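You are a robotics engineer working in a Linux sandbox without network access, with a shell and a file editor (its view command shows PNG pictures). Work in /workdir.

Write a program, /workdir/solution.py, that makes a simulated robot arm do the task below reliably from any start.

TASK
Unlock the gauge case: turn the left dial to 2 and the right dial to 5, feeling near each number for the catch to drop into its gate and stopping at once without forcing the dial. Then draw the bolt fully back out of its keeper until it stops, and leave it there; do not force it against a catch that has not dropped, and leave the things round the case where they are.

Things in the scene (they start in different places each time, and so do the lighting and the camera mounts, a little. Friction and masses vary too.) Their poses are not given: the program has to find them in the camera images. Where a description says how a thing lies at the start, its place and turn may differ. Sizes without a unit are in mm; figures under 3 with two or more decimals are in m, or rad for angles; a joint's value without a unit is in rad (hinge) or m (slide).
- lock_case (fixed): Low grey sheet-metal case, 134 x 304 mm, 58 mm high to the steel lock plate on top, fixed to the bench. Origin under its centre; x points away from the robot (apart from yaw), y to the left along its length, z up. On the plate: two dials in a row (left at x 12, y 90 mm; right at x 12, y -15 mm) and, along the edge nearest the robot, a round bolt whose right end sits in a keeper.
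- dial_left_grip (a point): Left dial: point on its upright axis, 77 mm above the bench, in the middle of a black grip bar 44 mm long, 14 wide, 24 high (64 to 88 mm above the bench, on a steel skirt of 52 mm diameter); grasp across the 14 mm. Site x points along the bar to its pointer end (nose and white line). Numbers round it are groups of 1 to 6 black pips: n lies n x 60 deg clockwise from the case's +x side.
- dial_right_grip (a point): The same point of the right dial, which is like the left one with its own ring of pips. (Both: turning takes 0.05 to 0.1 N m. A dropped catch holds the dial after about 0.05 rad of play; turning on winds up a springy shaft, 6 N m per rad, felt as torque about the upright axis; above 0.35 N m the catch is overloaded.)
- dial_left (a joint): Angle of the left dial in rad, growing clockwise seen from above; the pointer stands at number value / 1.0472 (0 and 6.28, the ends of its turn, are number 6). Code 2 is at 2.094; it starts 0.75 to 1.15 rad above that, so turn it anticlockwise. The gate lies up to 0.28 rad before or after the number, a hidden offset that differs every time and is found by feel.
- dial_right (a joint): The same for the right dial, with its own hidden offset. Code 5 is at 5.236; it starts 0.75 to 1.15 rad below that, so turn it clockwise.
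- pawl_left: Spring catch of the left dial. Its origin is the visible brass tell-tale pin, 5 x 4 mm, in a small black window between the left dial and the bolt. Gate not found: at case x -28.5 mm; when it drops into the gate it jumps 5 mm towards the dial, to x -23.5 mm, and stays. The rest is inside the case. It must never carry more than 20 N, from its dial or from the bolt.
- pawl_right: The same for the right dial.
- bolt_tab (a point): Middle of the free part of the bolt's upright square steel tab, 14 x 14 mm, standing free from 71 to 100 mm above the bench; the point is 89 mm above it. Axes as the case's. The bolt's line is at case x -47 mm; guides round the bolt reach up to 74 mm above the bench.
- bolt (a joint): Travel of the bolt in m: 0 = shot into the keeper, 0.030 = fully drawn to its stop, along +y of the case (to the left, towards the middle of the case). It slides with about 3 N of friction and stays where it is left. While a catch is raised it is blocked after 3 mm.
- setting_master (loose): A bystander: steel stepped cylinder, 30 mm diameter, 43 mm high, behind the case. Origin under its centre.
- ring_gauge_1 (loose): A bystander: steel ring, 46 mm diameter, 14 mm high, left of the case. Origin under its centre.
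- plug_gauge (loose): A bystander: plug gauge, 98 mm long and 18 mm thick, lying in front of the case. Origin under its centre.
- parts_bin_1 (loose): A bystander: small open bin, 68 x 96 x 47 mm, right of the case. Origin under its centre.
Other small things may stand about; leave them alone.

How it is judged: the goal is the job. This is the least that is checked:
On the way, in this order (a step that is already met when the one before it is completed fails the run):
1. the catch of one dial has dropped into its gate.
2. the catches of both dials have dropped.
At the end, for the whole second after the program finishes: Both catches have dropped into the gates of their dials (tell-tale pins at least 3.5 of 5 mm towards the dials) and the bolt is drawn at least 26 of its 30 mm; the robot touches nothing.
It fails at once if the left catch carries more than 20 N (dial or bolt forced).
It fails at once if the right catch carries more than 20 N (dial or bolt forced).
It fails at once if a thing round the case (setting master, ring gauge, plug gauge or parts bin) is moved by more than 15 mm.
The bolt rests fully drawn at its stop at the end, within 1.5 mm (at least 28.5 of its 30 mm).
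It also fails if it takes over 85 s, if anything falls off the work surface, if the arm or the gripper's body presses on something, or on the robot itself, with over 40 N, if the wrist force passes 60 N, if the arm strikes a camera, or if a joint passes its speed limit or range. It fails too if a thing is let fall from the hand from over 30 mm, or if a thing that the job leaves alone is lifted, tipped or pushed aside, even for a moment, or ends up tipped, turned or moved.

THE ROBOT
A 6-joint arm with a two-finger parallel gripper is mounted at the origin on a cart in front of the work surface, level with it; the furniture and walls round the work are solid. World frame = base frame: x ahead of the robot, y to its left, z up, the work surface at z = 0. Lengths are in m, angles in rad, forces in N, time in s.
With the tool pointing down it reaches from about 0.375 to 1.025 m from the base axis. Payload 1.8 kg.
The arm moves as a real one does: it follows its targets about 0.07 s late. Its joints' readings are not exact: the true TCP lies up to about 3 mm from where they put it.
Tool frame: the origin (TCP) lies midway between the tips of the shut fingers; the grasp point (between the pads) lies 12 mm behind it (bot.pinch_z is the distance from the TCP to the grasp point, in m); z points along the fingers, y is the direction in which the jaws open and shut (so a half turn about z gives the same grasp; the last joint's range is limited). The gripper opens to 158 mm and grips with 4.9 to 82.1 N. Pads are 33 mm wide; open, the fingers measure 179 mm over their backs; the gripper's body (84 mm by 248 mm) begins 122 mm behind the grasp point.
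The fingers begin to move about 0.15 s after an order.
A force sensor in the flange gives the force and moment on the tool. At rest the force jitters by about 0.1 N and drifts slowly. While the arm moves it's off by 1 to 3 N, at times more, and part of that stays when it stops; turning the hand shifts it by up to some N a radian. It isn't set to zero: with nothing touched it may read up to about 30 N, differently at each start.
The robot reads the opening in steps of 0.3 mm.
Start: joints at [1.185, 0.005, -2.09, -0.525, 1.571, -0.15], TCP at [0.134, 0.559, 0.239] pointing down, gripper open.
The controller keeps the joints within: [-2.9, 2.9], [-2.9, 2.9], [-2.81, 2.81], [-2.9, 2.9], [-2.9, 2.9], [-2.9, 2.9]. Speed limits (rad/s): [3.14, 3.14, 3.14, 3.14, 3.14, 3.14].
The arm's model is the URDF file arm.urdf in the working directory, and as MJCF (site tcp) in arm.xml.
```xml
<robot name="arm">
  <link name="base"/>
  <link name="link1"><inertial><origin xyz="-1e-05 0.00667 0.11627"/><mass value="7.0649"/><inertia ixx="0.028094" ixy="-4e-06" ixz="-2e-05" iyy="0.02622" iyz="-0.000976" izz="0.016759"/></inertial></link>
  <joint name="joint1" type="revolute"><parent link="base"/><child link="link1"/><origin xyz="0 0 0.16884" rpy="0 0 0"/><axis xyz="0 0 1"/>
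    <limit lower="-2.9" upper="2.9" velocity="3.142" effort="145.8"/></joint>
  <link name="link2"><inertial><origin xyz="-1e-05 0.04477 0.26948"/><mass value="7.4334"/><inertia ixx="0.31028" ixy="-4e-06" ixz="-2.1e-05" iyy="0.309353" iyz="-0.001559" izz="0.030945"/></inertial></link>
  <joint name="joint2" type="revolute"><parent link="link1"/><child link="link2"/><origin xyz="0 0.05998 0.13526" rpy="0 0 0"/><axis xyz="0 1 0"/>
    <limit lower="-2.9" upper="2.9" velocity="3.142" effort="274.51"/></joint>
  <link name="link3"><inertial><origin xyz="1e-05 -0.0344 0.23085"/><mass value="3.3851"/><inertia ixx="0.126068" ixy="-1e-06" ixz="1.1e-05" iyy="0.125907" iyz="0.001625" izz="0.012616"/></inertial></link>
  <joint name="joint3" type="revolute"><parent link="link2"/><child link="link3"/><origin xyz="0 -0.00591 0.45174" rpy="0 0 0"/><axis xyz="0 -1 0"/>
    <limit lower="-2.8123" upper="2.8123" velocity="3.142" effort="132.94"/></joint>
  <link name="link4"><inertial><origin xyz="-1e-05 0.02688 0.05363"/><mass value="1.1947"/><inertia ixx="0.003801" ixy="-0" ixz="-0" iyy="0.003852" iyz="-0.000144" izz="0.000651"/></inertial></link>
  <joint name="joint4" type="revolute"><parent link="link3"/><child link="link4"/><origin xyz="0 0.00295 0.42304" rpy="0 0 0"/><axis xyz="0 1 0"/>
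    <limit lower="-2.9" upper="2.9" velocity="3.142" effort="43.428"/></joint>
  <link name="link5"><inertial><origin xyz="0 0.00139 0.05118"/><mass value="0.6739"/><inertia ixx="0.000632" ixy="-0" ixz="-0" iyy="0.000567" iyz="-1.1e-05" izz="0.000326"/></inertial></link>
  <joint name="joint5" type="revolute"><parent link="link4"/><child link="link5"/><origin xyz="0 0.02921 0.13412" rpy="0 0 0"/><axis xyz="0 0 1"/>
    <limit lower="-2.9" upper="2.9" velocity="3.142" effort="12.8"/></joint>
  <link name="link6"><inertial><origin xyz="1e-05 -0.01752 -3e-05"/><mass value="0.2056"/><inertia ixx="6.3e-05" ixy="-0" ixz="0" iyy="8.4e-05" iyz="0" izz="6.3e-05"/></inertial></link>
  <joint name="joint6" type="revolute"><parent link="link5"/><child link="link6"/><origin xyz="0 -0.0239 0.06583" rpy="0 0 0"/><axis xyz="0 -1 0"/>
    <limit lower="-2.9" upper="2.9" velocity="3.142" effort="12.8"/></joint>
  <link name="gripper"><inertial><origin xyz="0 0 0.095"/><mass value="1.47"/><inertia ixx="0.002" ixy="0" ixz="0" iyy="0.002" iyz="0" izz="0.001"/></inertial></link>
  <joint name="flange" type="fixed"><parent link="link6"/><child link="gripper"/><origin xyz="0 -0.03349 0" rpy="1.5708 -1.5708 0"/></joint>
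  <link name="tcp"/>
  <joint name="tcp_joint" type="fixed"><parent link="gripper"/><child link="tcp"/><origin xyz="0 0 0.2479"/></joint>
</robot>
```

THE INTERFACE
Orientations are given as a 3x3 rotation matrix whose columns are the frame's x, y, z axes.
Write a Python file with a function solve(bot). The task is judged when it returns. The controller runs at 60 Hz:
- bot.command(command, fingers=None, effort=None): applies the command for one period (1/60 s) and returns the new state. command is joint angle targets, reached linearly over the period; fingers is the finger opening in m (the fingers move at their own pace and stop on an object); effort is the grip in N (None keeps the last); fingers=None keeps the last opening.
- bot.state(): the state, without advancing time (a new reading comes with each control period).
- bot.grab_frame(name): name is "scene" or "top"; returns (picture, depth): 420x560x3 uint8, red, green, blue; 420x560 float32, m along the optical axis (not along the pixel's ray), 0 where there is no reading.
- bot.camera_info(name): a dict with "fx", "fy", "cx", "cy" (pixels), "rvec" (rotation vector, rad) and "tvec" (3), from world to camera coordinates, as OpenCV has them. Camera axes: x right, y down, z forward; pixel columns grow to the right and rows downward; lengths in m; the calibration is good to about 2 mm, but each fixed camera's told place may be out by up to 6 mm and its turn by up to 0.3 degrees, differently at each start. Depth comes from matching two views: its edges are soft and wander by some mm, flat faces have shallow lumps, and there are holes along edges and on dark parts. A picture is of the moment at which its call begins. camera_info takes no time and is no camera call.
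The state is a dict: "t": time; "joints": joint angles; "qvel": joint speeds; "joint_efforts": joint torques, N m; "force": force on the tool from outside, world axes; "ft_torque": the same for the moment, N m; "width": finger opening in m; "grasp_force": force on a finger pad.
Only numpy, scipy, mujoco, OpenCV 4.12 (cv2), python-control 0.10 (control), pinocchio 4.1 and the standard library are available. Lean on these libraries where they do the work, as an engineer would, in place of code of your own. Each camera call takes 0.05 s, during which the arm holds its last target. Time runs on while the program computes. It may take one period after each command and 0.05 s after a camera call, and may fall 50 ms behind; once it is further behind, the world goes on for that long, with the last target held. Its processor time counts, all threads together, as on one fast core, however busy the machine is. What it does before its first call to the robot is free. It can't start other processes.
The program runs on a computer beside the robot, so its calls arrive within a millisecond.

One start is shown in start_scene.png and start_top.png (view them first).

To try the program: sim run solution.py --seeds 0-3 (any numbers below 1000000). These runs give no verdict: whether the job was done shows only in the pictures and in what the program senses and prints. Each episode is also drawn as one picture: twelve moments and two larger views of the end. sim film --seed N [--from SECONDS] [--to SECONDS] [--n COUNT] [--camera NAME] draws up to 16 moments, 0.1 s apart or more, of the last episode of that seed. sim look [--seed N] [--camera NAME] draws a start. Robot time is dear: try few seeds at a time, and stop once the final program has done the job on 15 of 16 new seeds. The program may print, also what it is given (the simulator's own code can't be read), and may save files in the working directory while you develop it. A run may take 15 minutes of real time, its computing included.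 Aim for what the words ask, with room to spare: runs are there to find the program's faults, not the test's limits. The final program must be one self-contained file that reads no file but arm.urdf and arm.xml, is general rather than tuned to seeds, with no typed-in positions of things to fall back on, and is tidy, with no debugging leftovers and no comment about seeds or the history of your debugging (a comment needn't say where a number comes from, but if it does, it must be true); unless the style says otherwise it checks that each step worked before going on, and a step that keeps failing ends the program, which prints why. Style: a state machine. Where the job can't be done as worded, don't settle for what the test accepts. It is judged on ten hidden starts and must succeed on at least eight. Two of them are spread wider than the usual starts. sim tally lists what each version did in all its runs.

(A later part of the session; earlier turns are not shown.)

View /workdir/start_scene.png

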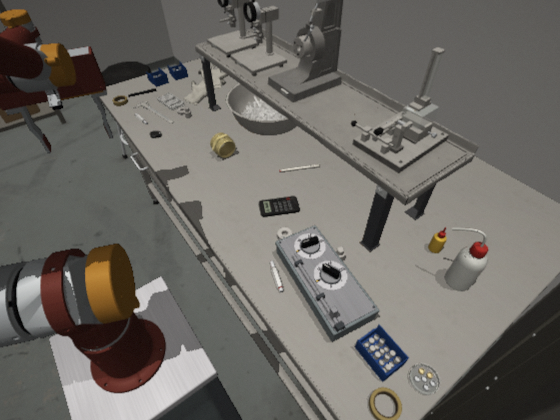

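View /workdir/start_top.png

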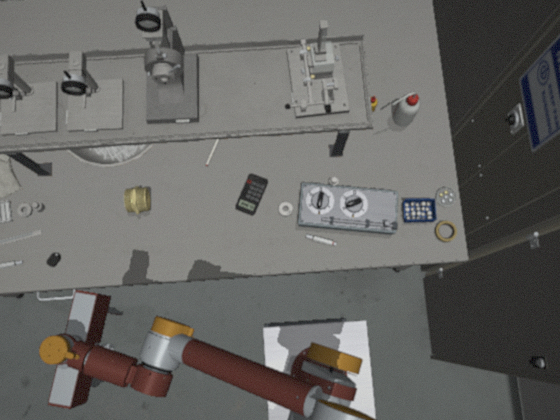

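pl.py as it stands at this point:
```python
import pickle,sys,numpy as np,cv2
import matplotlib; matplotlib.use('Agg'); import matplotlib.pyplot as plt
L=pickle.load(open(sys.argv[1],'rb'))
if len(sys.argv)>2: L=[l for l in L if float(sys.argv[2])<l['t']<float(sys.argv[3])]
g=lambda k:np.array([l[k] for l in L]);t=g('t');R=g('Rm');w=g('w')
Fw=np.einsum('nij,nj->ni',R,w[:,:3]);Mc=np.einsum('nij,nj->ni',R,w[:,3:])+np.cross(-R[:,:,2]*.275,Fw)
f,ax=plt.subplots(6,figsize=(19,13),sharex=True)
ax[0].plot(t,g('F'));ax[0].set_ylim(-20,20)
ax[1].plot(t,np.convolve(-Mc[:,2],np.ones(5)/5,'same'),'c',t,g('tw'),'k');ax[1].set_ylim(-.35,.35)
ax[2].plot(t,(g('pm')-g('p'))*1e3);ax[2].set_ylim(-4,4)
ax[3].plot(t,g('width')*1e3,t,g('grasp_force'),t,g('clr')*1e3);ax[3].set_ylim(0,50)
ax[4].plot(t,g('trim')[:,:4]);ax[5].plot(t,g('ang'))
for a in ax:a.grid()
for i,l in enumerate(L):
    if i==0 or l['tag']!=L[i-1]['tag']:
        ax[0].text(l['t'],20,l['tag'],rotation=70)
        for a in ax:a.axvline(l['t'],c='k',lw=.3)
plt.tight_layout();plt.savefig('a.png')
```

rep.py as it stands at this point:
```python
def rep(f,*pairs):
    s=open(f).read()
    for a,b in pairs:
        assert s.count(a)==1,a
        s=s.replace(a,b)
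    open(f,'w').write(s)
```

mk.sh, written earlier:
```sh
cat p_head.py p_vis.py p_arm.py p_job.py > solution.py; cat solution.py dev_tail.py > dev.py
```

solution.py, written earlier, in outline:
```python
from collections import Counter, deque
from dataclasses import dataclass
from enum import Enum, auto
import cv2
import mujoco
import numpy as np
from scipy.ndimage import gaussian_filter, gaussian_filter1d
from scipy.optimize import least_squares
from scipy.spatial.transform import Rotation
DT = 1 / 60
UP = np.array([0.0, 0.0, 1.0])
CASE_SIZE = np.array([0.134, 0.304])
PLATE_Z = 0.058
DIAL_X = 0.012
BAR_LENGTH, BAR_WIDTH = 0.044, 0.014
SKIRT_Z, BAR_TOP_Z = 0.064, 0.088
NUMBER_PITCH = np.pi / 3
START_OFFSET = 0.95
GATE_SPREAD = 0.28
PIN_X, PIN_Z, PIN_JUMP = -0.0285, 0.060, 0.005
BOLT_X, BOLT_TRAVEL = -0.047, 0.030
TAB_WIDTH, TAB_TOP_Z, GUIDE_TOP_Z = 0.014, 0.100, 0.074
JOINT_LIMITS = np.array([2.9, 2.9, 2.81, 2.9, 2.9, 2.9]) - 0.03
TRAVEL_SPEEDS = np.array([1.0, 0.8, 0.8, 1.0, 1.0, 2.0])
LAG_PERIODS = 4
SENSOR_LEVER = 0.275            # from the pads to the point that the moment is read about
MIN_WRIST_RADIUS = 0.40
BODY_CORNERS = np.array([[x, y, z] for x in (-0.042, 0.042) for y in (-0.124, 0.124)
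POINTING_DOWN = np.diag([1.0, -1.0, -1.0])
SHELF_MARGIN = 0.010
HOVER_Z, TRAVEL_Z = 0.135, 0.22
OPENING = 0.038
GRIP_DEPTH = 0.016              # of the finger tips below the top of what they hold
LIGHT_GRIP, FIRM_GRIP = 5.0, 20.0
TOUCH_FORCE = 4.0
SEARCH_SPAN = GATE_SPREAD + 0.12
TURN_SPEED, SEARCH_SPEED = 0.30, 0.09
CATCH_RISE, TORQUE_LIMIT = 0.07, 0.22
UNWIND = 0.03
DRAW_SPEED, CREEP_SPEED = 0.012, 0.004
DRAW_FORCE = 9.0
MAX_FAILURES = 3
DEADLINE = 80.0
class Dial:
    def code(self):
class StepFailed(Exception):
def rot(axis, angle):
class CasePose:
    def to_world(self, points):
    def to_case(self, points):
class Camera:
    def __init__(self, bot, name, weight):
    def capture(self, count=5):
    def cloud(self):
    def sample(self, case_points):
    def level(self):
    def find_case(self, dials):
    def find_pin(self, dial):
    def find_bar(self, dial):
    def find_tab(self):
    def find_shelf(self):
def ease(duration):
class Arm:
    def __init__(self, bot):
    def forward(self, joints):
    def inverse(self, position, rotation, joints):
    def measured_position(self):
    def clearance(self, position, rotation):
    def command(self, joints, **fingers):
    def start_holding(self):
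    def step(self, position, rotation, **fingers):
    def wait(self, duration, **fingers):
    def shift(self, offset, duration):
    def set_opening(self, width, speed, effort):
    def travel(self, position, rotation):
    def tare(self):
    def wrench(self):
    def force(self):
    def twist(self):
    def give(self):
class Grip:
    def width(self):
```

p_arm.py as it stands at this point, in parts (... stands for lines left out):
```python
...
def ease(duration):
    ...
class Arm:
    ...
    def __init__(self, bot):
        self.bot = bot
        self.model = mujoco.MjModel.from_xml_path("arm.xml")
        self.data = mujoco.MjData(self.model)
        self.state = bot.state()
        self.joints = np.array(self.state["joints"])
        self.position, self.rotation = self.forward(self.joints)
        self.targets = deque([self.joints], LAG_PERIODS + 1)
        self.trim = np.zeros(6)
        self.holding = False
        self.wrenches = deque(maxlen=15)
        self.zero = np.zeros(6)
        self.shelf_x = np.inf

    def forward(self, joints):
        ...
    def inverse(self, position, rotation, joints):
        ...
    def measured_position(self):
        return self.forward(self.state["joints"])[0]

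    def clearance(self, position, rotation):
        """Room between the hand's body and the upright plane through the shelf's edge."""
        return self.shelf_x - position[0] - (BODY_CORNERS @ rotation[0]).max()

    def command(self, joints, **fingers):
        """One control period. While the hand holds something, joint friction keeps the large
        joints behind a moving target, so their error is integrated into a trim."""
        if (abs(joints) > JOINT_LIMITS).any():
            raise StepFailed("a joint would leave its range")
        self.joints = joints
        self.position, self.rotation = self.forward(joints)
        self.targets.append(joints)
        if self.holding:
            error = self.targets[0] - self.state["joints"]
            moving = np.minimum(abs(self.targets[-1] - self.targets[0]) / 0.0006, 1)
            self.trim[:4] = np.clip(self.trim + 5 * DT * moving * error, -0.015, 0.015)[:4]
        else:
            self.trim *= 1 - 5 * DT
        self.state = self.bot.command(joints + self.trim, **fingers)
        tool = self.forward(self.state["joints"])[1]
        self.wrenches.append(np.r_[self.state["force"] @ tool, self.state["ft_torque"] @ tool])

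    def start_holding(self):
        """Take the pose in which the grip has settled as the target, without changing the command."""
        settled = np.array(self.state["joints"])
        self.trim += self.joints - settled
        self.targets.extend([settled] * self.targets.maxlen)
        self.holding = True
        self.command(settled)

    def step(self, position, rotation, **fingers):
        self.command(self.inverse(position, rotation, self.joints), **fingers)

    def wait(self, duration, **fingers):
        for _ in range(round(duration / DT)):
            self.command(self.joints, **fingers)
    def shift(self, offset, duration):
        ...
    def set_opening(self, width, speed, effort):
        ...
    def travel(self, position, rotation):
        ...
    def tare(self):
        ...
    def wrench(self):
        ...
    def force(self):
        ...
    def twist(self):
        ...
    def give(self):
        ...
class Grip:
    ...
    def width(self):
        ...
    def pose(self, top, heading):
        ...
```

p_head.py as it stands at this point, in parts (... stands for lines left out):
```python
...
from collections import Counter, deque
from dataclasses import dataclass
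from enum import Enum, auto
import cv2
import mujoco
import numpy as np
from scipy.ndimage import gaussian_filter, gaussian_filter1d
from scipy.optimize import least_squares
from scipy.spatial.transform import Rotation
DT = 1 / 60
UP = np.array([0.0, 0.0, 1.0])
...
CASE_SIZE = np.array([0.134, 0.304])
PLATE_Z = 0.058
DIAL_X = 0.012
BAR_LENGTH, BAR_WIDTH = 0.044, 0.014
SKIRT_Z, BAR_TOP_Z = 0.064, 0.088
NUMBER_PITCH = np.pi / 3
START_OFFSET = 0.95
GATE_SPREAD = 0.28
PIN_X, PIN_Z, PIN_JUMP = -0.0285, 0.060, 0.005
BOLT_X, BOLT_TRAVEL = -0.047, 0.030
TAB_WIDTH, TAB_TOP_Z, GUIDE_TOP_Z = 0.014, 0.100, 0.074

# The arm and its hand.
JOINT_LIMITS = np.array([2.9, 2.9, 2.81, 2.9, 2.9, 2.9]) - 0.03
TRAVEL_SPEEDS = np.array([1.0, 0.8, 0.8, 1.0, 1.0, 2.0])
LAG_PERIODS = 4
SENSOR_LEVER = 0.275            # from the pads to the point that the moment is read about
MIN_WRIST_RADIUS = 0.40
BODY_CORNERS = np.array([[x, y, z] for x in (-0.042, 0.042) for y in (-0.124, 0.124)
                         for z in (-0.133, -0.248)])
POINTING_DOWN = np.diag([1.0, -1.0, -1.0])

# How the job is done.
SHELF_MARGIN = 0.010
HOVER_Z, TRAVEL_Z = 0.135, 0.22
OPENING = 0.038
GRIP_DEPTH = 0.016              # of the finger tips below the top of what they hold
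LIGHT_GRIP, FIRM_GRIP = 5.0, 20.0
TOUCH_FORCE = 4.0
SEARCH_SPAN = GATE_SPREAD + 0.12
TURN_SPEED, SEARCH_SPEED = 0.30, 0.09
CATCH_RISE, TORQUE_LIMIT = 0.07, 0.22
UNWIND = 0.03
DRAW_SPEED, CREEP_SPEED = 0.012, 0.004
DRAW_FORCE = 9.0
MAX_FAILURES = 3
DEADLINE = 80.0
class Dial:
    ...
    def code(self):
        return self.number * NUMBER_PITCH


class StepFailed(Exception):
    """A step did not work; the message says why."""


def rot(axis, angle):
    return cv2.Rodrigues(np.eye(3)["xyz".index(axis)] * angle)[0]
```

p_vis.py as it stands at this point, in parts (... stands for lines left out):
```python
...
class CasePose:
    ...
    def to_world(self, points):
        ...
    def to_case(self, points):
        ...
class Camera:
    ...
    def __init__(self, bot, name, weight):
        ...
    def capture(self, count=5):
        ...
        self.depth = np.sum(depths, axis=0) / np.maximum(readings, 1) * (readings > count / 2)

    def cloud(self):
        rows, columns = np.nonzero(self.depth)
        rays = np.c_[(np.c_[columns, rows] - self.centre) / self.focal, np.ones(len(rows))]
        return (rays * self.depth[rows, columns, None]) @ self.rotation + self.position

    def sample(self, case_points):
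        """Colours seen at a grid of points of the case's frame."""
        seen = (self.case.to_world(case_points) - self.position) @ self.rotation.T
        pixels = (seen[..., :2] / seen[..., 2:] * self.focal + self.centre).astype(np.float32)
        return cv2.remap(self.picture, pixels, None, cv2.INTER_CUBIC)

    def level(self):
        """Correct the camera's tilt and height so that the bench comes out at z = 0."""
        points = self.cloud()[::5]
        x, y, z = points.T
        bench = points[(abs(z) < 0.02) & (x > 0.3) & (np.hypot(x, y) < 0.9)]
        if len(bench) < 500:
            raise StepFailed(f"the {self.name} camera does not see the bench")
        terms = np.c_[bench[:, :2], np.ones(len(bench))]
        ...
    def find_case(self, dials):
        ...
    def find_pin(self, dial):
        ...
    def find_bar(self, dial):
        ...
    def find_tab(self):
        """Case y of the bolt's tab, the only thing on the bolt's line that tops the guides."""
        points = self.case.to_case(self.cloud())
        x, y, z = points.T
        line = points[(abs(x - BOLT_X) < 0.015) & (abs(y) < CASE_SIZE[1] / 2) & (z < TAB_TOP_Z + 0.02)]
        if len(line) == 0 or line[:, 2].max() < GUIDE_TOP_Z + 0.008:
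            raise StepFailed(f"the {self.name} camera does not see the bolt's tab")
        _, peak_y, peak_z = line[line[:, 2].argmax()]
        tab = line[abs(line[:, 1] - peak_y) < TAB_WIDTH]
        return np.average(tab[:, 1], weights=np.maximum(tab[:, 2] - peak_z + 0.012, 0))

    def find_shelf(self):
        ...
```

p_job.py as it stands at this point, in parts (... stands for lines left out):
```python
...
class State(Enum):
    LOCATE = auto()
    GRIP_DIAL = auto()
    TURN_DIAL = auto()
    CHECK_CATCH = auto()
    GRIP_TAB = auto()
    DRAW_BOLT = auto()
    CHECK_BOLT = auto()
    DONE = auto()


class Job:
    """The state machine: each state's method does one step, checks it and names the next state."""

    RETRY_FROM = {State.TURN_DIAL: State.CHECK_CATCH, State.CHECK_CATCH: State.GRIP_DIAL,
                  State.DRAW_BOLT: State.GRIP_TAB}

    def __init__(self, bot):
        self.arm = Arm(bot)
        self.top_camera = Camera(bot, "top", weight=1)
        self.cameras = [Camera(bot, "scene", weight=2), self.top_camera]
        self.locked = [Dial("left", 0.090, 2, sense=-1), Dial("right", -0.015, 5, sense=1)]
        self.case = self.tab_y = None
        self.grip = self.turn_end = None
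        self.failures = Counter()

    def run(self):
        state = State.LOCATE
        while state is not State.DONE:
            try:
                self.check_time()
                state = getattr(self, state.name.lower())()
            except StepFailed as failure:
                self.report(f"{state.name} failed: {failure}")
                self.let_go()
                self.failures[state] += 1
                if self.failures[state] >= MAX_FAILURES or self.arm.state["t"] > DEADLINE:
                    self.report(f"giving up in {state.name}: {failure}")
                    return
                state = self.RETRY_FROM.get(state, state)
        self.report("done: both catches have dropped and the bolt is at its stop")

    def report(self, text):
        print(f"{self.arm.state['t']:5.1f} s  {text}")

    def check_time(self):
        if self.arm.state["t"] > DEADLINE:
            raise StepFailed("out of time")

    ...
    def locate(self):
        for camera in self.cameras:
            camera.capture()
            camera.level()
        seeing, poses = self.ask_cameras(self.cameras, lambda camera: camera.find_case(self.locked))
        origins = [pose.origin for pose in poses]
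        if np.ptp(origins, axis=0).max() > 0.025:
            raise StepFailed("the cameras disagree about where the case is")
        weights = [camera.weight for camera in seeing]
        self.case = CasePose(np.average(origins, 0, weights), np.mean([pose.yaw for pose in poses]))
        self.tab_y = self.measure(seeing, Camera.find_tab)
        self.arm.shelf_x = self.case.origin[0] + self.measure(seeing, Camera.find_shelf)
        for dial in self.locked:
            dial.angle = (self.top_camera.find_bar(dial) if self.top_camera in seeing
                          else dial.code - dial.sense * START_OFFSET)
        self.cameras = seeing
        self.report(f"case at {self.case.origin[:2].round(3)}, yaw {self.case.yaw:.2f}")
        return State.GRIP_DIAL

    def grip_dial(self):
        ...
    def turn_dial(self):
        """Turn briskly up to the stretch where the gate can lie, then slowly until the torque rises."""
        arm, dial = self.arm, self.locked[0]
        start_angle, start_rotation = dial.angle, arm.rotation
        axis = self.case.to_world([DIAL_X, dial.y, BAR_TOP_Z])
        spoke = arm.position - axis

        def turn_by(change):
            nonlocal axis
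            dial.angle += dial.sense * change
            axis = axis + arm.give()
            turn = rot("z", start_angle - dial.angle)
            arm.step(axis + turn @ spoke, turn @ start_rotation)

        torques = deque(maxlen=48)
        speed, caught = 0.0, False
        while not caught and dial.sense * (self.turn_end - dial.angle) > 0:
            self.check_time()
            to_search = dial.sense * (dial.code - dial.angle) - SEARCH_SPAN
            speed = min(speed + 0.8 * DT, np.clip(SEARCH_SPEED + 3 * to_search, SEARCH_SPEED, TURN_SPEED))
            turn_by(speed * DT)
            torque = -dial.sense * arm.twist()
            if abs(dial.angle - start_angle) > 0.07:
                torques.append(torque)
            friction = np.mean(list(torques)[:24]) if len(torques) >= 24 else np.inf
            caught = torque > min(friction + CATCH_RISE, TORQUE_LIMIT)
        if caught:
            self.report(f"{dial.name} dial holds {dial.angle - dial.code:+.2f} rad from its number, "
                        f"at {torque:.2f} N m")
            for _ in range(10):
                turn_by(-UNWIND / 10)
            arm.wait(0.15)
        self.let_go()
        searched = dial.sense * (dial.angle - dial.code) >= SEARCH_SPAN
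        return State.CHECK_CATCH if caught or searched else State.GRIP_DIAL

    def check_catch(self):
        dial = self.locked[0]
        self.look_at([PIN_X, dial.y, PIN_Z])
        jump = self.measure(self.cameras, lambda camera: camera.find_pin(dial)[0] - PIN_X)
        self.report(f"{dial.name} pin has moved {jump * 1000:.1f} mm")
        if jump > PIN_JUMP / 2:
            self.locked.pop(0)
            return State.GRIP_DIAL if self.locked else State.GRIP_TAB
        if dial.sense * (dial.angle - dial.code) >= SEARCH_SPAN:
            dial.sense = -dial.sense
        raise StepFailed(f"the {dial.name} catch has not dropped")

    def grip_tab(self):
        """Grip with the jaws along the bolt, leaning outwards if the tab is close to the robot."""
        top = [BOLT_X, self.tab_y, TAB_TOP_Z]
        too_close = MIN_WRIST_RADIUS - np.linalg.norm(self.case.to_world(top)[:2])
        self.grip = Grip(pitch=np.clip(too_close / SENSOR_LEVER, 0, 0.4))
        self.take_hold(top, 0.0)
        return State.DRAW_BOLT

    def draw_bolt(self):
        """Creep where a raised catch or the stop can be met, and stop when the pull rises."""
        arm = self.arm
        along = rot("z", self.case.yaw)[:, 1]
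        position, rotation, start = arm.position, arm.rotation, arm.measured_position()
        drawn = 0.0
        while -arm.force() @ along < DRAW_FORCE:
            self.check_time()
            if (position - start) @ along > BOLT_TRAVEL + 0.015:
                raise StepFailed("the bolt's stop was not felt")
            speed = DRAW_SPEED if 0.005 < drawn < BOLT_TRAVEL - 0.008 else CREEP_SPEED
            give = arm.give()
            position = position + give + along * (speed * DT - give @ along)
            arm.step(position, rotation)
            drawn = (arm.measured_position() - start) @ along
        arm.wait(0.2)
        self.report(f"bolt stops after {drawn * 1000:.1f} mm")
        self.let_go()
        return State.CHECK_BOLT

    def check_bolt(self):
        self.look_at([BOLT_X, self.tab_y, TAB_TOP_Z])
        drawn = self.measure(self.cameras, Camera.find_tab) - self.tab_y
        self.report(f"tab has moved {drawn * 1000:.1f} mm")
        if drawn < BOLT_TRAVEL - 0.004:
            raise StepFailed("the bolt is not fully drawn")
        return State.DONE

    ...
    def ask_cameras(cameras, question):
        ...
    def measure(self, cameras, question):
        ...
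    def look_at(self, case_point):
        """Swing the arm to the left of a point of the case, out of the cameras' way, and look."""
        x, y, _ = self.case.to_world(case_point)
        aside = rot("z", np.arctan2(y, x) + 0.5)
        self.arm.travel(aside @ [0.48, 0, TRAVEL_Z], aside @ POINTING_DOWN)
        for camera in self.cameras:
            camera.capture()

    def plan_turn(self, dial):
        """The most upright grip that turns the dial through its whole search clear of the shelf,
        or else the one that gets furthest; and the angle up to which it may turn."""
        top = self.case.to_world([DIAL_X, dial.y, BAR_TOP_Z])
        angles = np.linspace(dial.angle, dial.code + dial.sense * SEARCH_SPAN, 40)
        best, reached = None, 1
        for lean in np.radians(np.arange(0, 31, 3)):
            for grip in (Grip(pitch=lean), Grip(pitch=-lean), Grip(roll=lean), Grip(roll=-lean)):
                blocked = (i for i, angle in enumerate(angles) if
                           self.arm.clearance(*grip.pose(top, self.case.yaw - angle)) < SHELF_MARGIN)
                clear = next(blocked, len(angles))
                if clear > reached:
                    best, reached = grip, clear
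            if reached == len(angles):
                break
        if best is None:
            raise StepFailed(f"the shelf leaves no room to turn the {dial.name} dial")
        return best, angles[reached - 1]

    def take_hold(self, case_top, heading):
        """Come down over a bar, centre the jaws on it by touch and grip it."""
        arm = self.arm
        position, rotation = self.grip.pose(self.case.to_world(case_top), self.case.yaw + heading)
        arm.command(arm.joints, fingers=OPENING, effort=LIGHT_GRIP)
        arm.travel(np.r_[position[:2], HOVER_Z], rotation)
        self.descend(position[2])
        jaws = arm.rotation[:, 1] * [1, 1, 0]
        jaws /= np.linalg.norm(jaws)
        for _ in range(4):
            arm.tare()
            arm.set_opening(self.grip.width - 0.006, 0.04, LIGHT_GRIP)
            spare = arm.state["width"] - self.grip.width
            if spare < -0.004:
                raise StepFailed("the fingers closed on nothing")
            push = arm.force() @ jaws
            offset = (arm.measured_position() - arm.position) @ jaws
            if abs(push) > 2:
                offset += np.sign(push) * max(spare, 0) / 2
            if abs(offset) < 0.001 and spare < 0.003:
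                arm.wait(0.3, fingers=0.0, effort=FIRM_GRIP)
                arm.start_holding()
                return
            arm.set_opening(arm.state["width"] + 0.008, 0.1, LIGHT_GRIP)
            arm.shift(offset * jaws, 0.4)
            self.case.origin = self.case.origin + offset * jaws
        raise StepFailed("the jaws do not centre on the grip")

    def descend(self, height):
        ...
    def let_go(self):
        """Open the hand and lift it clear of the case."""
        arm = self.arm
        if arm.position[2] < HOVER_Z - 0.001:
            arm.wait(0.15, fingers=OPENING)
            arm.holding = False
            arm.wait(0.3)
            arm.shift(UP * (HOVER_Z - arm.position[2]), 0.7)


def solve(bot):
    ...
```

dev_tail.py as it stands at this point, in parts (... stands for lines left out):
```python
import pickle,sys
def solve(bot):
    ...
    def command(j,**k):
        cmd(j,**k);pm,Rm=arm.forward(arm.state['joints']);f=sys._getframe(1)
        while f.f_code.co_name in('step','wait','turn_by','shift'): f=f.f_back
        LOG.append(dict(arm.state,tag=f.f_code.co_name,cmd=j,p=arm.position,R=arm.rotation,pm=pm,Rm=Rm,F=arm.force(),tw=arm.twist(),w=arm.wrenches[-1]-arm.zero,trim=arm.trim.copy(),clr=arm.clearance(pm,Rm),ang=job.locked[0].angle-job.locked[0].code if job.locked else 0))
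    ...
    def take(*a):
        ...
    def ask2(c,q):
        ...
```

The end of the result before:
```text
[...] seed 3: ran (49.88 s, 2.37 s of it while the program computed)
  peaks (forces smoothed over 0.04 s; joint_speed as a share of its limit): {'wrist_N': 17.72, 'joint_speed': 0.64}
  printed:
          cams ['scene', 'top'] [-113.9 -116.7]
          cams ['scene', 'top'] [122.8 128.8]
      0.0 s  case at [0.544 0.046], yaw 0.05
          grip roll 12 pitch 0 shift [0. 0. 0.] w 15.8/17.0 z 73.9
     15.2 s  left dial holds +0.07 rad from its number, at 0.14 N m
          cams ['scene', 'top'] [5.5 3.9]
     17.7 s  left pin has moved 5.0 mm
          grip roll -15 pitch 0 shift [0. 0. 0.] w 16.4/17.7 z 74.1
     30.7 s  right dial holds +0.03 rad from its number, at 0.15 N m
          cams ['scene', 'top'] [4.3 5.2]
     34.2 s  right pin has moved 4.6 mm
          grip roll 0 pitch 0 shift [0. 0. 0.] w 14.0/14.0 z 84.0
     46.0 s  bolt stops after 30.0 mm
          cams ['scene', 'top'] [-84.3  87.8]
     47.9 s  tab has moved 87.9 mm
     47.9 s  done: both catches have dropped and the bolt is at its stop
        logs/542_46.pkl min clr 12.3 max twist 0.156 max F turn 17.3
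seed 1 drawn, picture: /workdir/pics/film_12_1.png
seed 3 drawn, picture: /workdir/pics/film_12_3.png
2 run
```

```bash
cd /workdir; python3 pl.py logs/464_190.pkl 9 52; cp a.png b.png; python3 pl.py logs/542_46.pkl 7 48
```

View /workdir/b.png

View /workdir/a.png

View /workdir/pics/film_12_3.png

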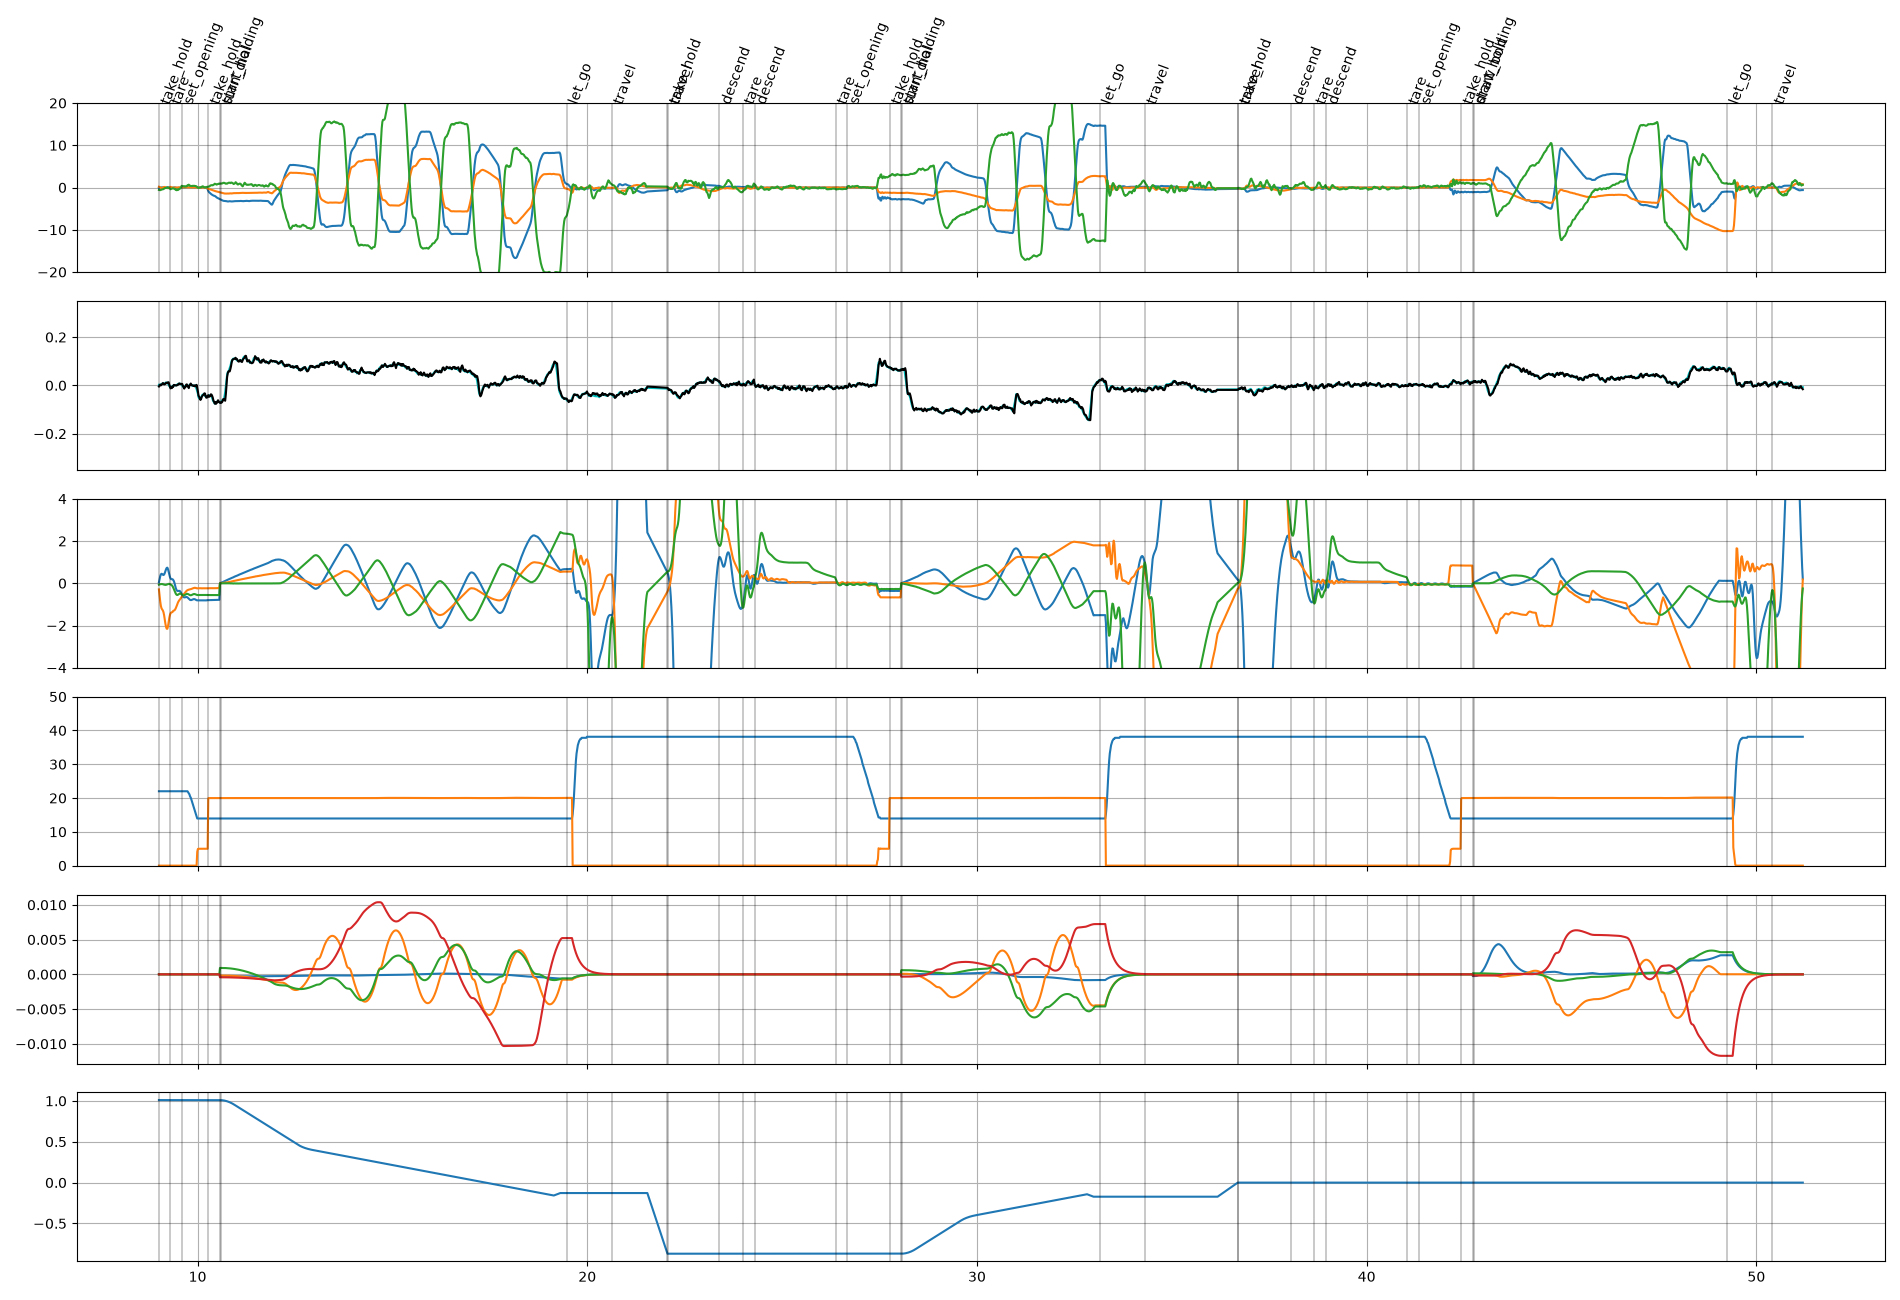

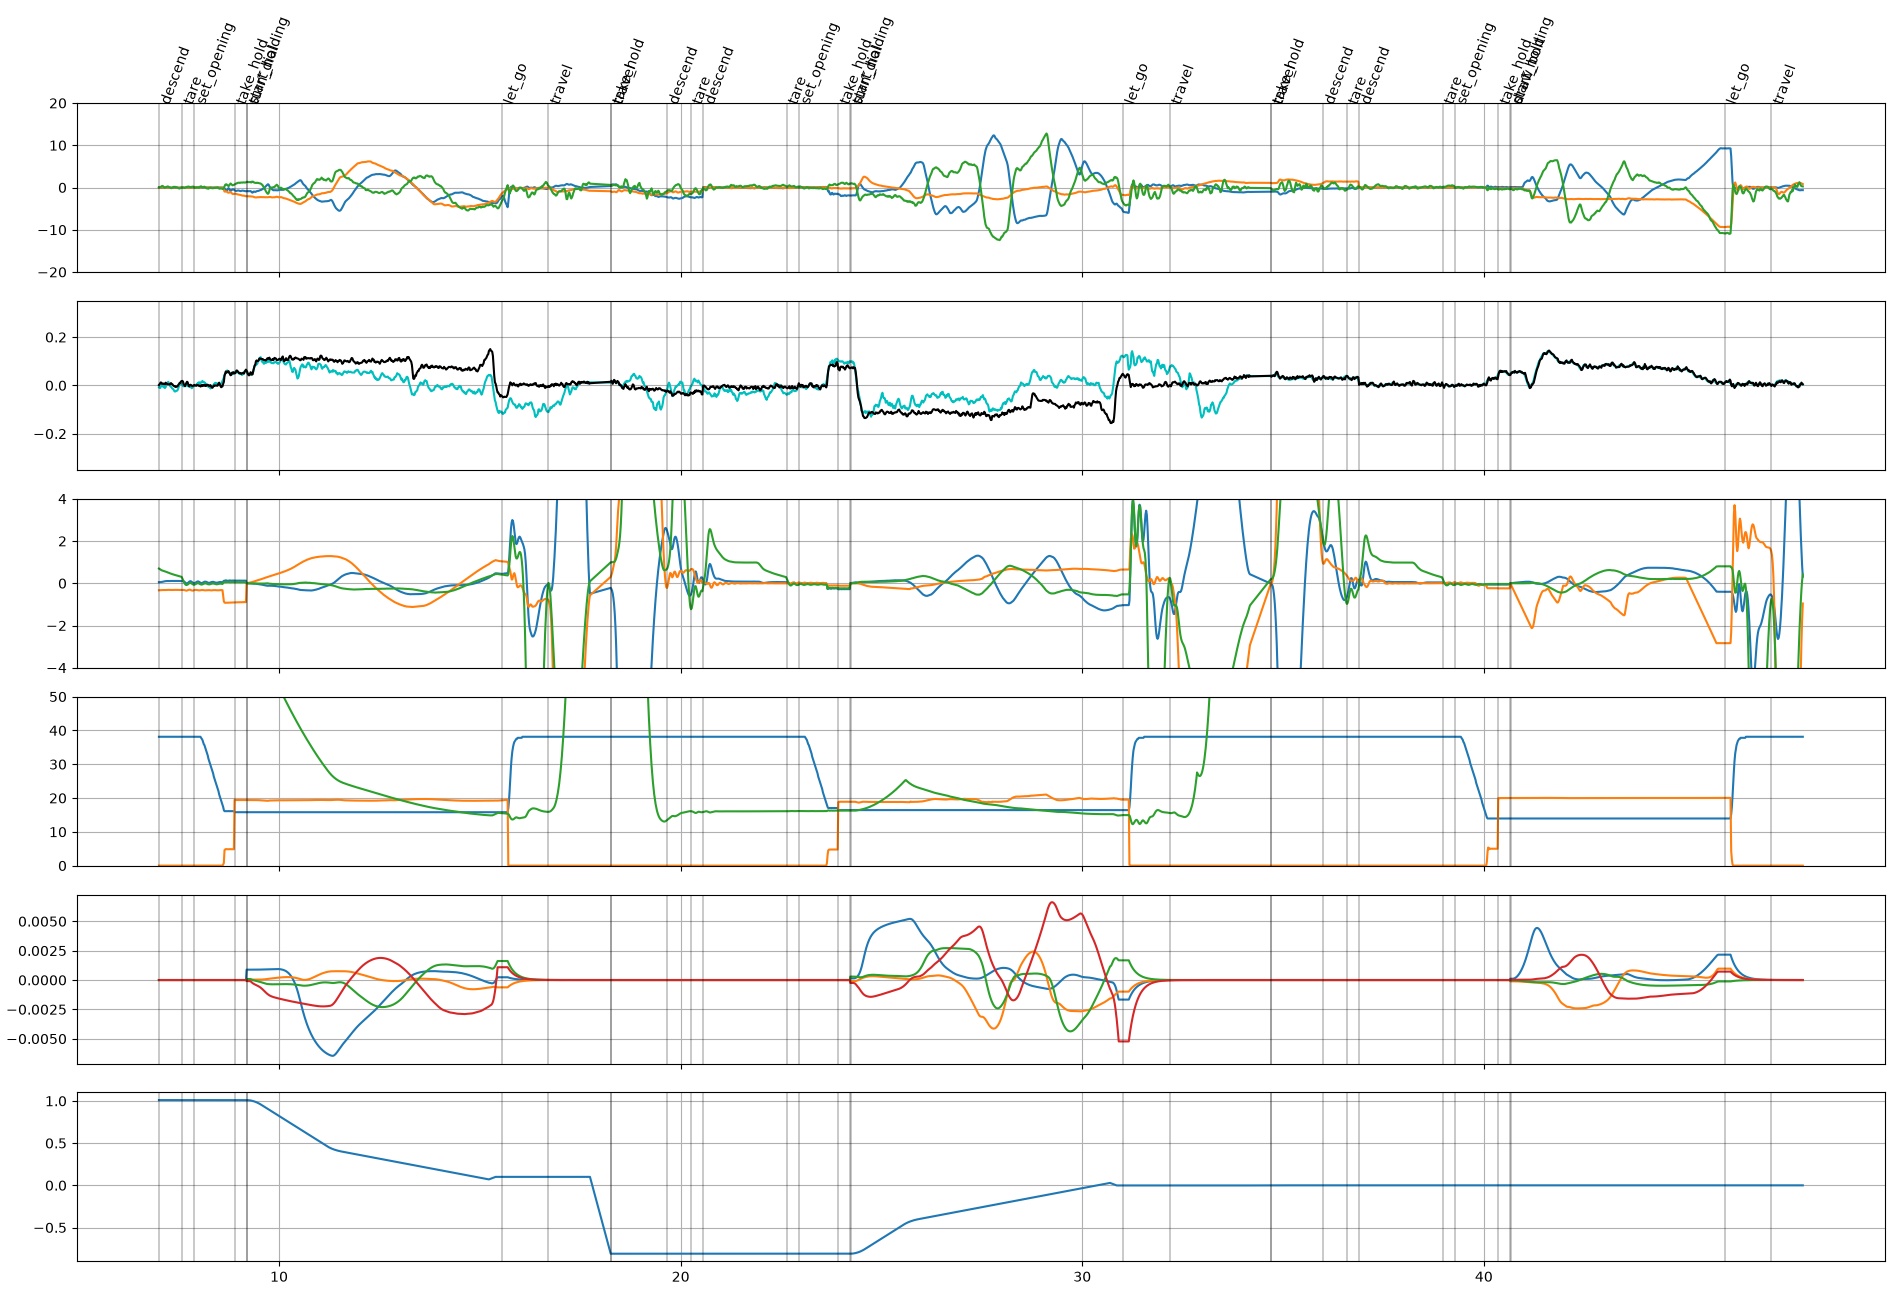

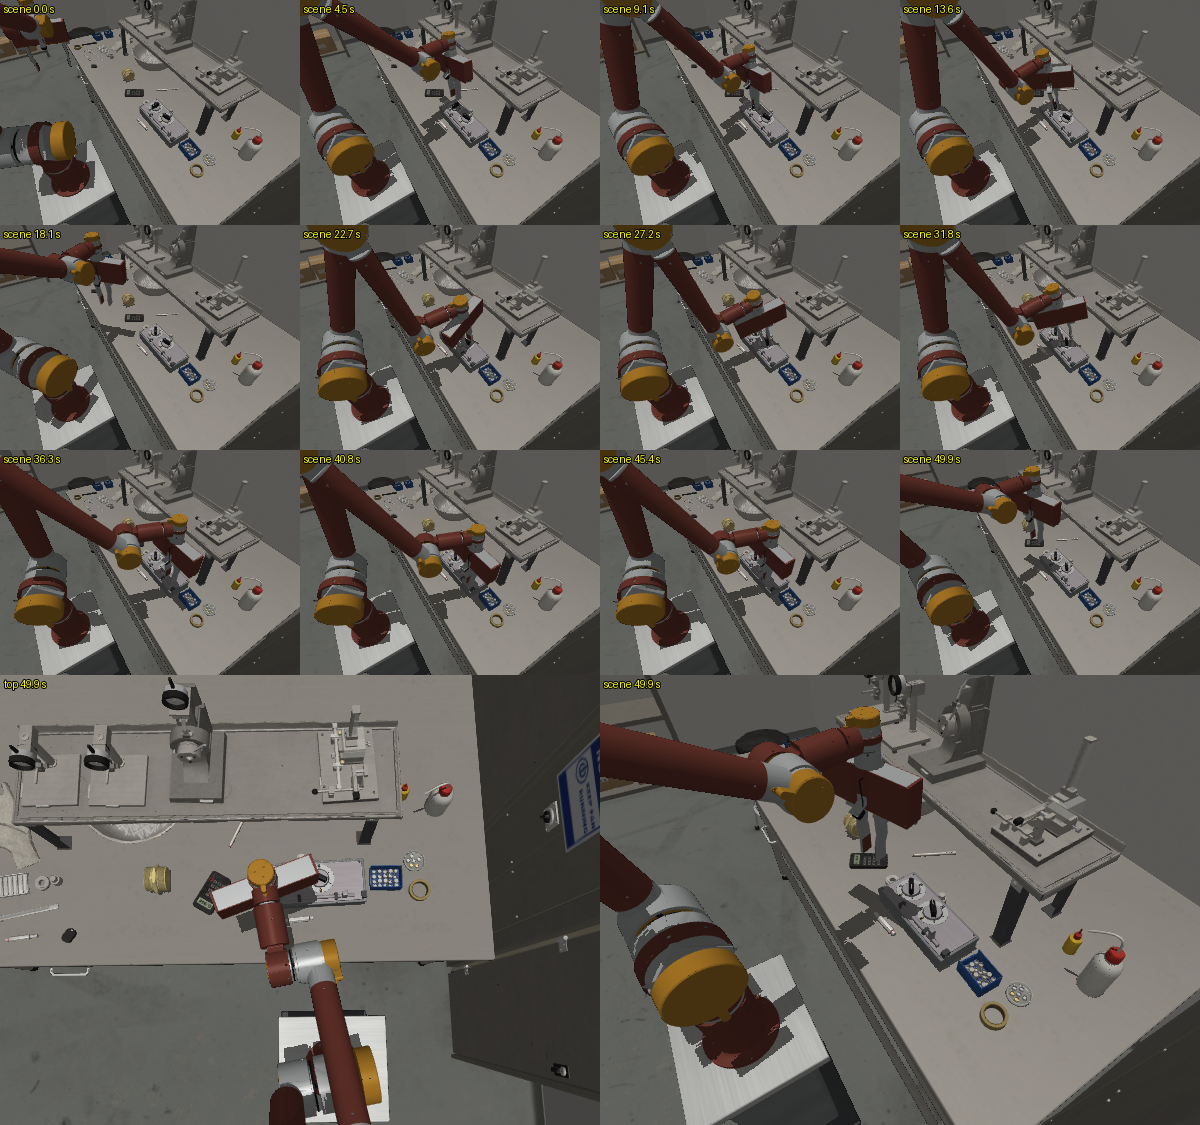

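```bash
cd /workdir; python3 - <<'E'
from rep import rep
import re
a=open('p_arm.py').read()
i=a.index('    def command(self, joints');j=a.index('    def step(self, position')
a=a[:i]+'''    def command(self, joints, **fingers):
        if (abs(joints) > JOINT_LIMITS).any():
            raise StepFailed("a joint would leave its range")
        self.joints = joints
        self.position, self.rotation = self.forward(joints)
        self.state = self.bot.command(joints, **fingers)
        tool = self.forward(self.state["joints"])[1]
        self.wrenches.append(np.r_[self.state["force"] @ tool, self.state["ft_torque"] @ tool])

'''+a[j:]
open('p_arm.py','w').write(a)
rep('p_arm.py',('''        self.targets = deque([self.joints], LAG_PERIODS + 1)
        self.trim = np.zeros(6)
        self.holding = False
''',''))
rep('p_head.py',('LAG_PERIODS = 4\n',''),('SEARCH_SPAN = GATE_SPREAD + 0.12\n','SEARCH_BEFORE, SEARCH_AFTER = GATE_SPREAD + 0.08, GATE_SPREAD + 0.20\n'),
('''        return self.number * NUMBER_PITCH
''','''        return self.number * NUMBER_PITCH

    @property
    def past_code(self):
        return self.sense * (self.angle - self.code)

    @property
    def searched(self):
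        return self.past_code >= SEARCH_AFTER
'''))
rep('p_vis.py',('''    def sample(self, case_points):
        """Colours seen at a grid of points of the case's frame."""
        seen = (self.case.to_world(case_points) - self.position) @ self.rotation.T
        pixels = (seen[..., :2] / seen[..., 2:] * self.focal + self.centre).astype(np.float32)
        return cv2.remap(self.picture, pixels, None, cv2.INTER_CUBIC)
''','''    def sample(self, case_points):
        """Colours seen at a grid of points of the case's frame, provided nothing hides them."""
        seen = (self.case.to_world(case_points) - self.position) @ self.rotation.T
        pixels = (seen[..., :2] / seen[..., 2:] * self.focal + self.centre).astype(np.float32)
        depth = cv2.remap(self.depth, pixels, None, cv2.INTER_NEAREST)
        if ((depth > 0) & (depth < seen[..., 2] - 0.08)).any():
            raise StepFailed(f"the {self.name} camera's view is blocked")
        return cv2.remap(self.picture, pixels, None, cv2.INTER_CUBIC)
'''),('''        line = points[(abs(x - BOLT_X) < 0.015) & (abs(y) < CASE_SIZE[1] / 2) & (z < TAB_TOP_Z + 0.02)]
''','''        right_half = (y < 0) & (y > -CASE_SIZE[1] / 2)
        line = points[right_half & (abs(x - BOLT_X) < 0.015) & (z < TAB_TOP_Z + 0.02)]
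'''),('the only thing on the bolt\'s line that tops the guides','the one thing on the bolt\'s line that tops the guides'))
rep('p_job.py',('''                arm.start_holding()
''',''),('''            arm.wait(0.15, fingers=OPENING)
            arm.holding = False
            arm.wait(0.3)
''','''            arm.wait(0.45, fingers=OPENING)
'''),
('''    DONE = auto()''','''    RECOVER = auto()
    DONE = auto()
    GAVE_UP = auto()'''),
('''        self.case = self.tab_y = None
        self.grip = self.turn_end = None
''','''        self.case = self.shot_tab_y = None
        self.drawn = 0.0
        self.grip = self.turn_end = self.resume = None
'''),
('''        while state is not State.DONE:
            try:
                self.check_time()
                state = getattr(self, state.name.lower())()
            except StepFailed as failure:
                self.report(f"{state.name} failed: {failure}")
                self.let_go()
                self.failures[state] += 1
                if self.failures[state] >= MAX_FAILURES or self.arm.state["t"] > DEADLINE:
                    self.report(f"giving up in {state.name}: {failure}")
                    return
                state = self.RETRY_FROM.get(state, state)
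        self.report("done: both catches have dropped and the bolt is at its stop")

    def report(self, text):
        print(f"{self.arm.state['t']:5.1f} s  {text}")

    def check_time(self):
        if self.arm.state["t"] > DEADLINE:
            raise StepFailed("out of time")
''','''        while state not in (State.DONE, State.GAVE_UP):
            try:
                state = getattr(self, state.name.lower())()
            except StepFailed as failure:
                self.failures[state] += 1
                final = (state is State.RECOVER or self.failures[state] >= MAX_FAILURES
                         or self.bot.state()["t"] > DEADLINE)
                self.report(f"{state.name} failed, {'giving up' if final else 'trying again'}: {failure}")
                self.resume = State.GAVE_UP if final else self.RETRY_FROM.get(state, state)
                state = State.GAVE_UP if state is State.RECOVER else State.RECOVER

    def report(self, text):
        print(f"{self.bot.state()['t']:5.1f} s  {text}")

    def check_time(self):
        if self.bot.state()["t"] > DEADLINE:
            raise StepFailed("out of time")
'''),
('''        self.arm = Arm(bot)
''','''        self.bot = bot
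        self.arm = Arm(bot)
'''),
('State.DRAW_BOLT: State.GRIP_TAB}','State.DRAW_BOLT: State.GRIP_TAB, State.CHECK_BOLT: State.GRIP_TAB}'),
('self.tab_y = self.measure(seeing','self.shot_tab_y = self.measure(seeing'),
('to_search = dial.sense * (dial.code - dial.angle) - SEARCH_SPAN','to_search = -dial.past_code - SEARCH_BEFORE'),
('np.mean(list(torques)[:24])','np.median(list(torques)[:24])'),
('''        searched = dial.sense * (dial.angle - dial.code) >= SEARCH_SPAN
        return State.CHECK_CATCH if caught or searched else''','''        return State.CHECK_CATCH if caught or dial.searched else'''),
('if dial.sense * (dial.angle - dial.code) >= SEARCH_SPAN:','if dial.searched:'),
('dial.sense * SEARCH_SPAN, 40','dial.sense * SEARCH_AFTER, 40'),
('top = [BOLT_X, self.tab_y, TAB_TOP_Z]','top = [BOLT_X, self.shot_tab_y + self.drawn, TAB_TOP_Z]'),
('''        position, rotation, start = arm.position, arm.rotation, arm.measured_position()
        drawn = 0.0
''','''        position, rotation = arm.position, arm.rotation
        shot = arm.measured_position() @ along - self.drawn
'''),
('if (position - start) @ along > BOLT_TRAVEL + 0.015:','if position @ along - shot > BOLT_TRAVEL + 0.015:'),
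('0.005 < drawn < BOLT','0.005 < self.drawn < BOLT'),
('''            drawn = (arm.measured_position() - start) @ along
        arm.wait(0.2)
        self.report(f"bolt stops after {drawn * 1000:.1f} mm")
''','''            self.drawn = arm.measured_position() @ along - shot
        if self.drawn < BOLT_TRAVEL - 0.004:
            raise StepFailed(f"the bolt is blocked after {self.drawn * 1000:.1f} mm")
        self.report(f"bolt meets its stop after {self.drawn * 1000:.1f} mm")
'''),
('''        self.look_at([BOLT_X, self.tab_y, TAB_TOP_Z])
        drawn = self.measure(self.cameras, Camera.find_tab) - self.tab_y
        self.report(f"tab has moved {drawn * 1000:.1f} mm")
        if drawn < BOLT_TRAVEL - 0.004:
            raise StepFailed("the bolt is not fully drawn")
        return State.DONE
''','''        self.look_at([BOLT_X, 0, TAB_TOP_Z])
        seen = self.measure(self.cameras, Camera.find_tab) - self.shot_tab_y
        if abs(seen - BOLT_TRAVEL) > 0.004:
            self.drawn = np.clip(seen, 0, BOLT_TRAVEL)
            raise StepFailed(f"the tab is seen {seen * 1000:.1f} mm from where it was")
        self.report(f"done: both catches have dropped and the tab is seen {seen * 1000:.1f} mm back")
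        return State.DONE

    def recover(self):
        self.let_go()
        return self.resume
'''),
('np.arctan2(y, x) + 0.5)','np.arctan2(y, x) + 0.6)'),
('''        arm.command(arm.joints, fingers=OPENING, effort=LIGHT_GRIP)
''','''        misses = self.failures[State.GRIP_DIAL] + self.failures[State.GRIP_TAB]
        arm.command(arm.joints, fingers=OPENING + 0.008 * misses, effort=LIGHT_GRIP)
'''),
('''        arm = self.arm
        position, rotation = self.grip.pose''','''        self.check_time()
        arm = self.arm
        position, rotation = self.grip.pose'''))
rep('dev_tail.py',('trim=arm.trim.copy()','trim=arm.state["joints"]-j'))
E
sh mk.sh
cat > t_kin.py <<'E'
from solution import *
import solution as S, itertools
class B:
    q=np.array([1.185,.005,-2.09,-.525,1.571,-.15])
    def __init__(s): s.log=[];s.t=0
    def state(s): return dict(t=0,joints=s.q,force=np.zeros(3),ft_torque=np.zeros(3),width=.014)
    def command(s,q,**k): s.q=q;s.log.append(q);return s.state()
    def camera_info(s,n): return dict(fx=1,fy=1,cx=0,cy=0,rvec=np.zeros(3),tvec=np.zeros(3))
for x,y,yaw in itertools.product((.43,.5,.55,.575),(-.17,.25),(-25,0,25)):
    b=B();j=Job(b);j.cameras=[];j.case=CasePose(np.array([x,y,0]),np.radians(yaw));j.arm.shelf_x=.668;j.shot_tab_y=-.115;a=j.arm;out=[]
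    def hold(top,h):
        p,R=j.grip.pose(j.case.to_world(top),j.case.yaw+h);a.travel(np.r_[p[:2],HOVER_Z],R);a.shift(p-a.position,1);out.append('r%.0f/p%.0f'%(np.degrees(j.grip.roll),np.degrees(j.grip.pitch)))
    j.take_hold=hold;j.report=lambda t:0
    try:
        for k in range(2):
            d=j.locked[0];d.angle=d.code-d.sense*1.1;n=0
            while not d.searched and n<5:
                j.grip_dial();j.turn_dial();out[-1]+='>%.2f'%d.past_code;n+=1
            j.look_at([PIN_X,d.y,0]);j.locked.pop(0);out.append('|')
        j.grip_tab();a.shift(rot('z',j.case.yaw)[:,1]*.03,3);j.let_go();j.look_at([BOLT_X,0,0])
    except StepFailed as e: out.append(str(e))
    Q=np.array(b.log);P=[a.forward(q) for q in Q[::3]]
    print(x,y,yaw,' '.join(out),'T %.0f'%(len(Q)/60),'j3 %.2f j4 %.2f j6 %.2f v %.2f clr %.0f'%(Q[:,2].min(),Q[:,3].min(),abs(Q[:,5]).max(),abs(np.diff(Q,axis=0)).max()*60,min(a.clearance(*p) for p in P)*1e3))
E
python3 t_kin.py
```

```text
0.43 -0.17 -25 r0/p0>0.48 | r0/p0>0.48 | r0/p0 T 45 j3 -2.62 j4 -1.08 j6 2.42 v 2.00 clr 55
0.43 -0.17 0 r0/p0>0.48 | r0/p0>0.48 | r0/p0 T 45 j3 -2.56 j4 -1.10 j6 2.00 v 2.01 clr 58
0.43 -0.17 25 r0/p0>0.48 | r0/p0>0.48 | r0/p0 T 44 j3 -2.65 j4 -1.11 j6 2.38 v 2.02 clr 59
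0.43 0.25 -25 r0/p0>0.48 | r0/p0>0.48 | r0/p5 T 42 j3 -2.66 j4 -1.07 j6 1.40 v 1.59 clr 60
0.43 0.25 0 r0/p0>0.48 | r0/p0 a joint would leave its range T 31 j3 -2.44 j4 -1.06 j6 2.87 v 1.86 clr 95
0.43 0.25 25 r0/p0>0.48 | r0/p0>0.48 | r0/p0 T 43 j3 -2.55 j4 -1.06 j6 2.46 v 2.01 clr 90
0.5 -0.17 -25 r0/p21>0.48 | r0/p0>0.48 | r0/p0 T 45 j3 -2.56 j4 -1.81 j6 2.49 v 2.00 clr 12
0.5 -0.17 0 r0/p0>0.48 | r0/p0>0.48 | r0/p0 T 44 j3 -2.40 j4 -1.05 j6 2.07 v 2.02 clr 21
0.5 -0.17 25 r0/p0>0.48 | r0/p0>0.48 | r0/p0 T 44 j3 -2.49 j4 -1.08 j6 2.32 v 2.01 clr 19
0.5 0.25 -25 r0/p21>0.48 | r0/p0>0.48 | r0/p0 T 42 j3 -2.57 j4 -1.66 j6 1.44 v 1.83 clr 12
0.5 0.25 0 r0/p0>0.48 | r0/p0>0.48 | r0/p0 T 43 j3 -2.50 j4 -1.04 j6 2.85 v 2.01 clr 25
0.5 0.25 25 r0/p0>0.48 | r0/p0>0.48 | r0/p0 T 43 j3 -2.39 j4 -1.01 j6 2.42 v 2.03 clr 20
0.55 -0.17 -25 r0/p30>0.08 r0/p30>0.10 the shelf leaves no room to turn the left dial T 16 j3 -2.50 j4 -2.09 j6 1.21 v 1.00 clr 10
0.55 -0.17 0 r18/p0>0.48 | r-18/p0>0.48 | r0/p0 T 44 j3 -2.50 j4 -1.66 j6 2.18 v 1.98 clr 15
0.55 -0.17 25 r0/p0>0.48 | r-18/p0>0.48 | r0/p0 T 44 j3 -2.46 j4 -1.62 j6 2.29 v 2.01 clr 12
0.55 0.25 -25 r0/p30>0.08 r0/p30>0.10 the shelf leaves no room to turn the left dial T 14 j3 -2.35 j4 -1.92 j6 0.99 v 1.44 clr 10
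0.55 0.25 0 r18/p0>0.48 | r-18/p0 a joint would leave its range T 30 j3 -2.40 j4 -1.60 j6 2.87 v 1.72 clr 17
0.55 0.25 25 r0/p0>0.48 | r-18/p0>0.48 | r0/p0 T 43 j3 -2.38 j4 -1.59 j6 2.50 v 2.01 clr 12
0.575 -0.17 -25 r0/p30>-0.13 the shelf leaves no room to turn the left dial T 10 j3 -2.44 j4 -2.03 j6 0.91 v 1.02 clr 11
0.575 -0.17 0 r27/p0>0.48 | r-27/p0>0.48 | r0/p0 T 45 j3 -2.52 j4 -1.99 j6 2.22 v 1.96 clr 14
0.575 -0.17 25 r12/p0>0.48 | r-30/p0>0.48 | r0/p0 T 45 j3 -2.50 j4 -2.06 j6 2.34 v 2.01 clr -3
0.575 0.25 -25 r0/p30>-0.13 the shelf leaves no room to turn the left dial T 9 j3 -2.26 j4 -1.88 j6 0.97 v 1.45 clr 11
0.575 0.25 0 r27/p0>0.48 | r-27/p0 a joint would leave its range T 31 j3 -2.42 j4 -1.91 j6 2.87 v 1.32 clr 14
0.575 0.25 25 r12/p0>0.48 | r-30/p0>0.48 | r0/p0 T 43 j3 -2.41 j4 -2.01 j6 2.53 v 2.02 clr -3
```

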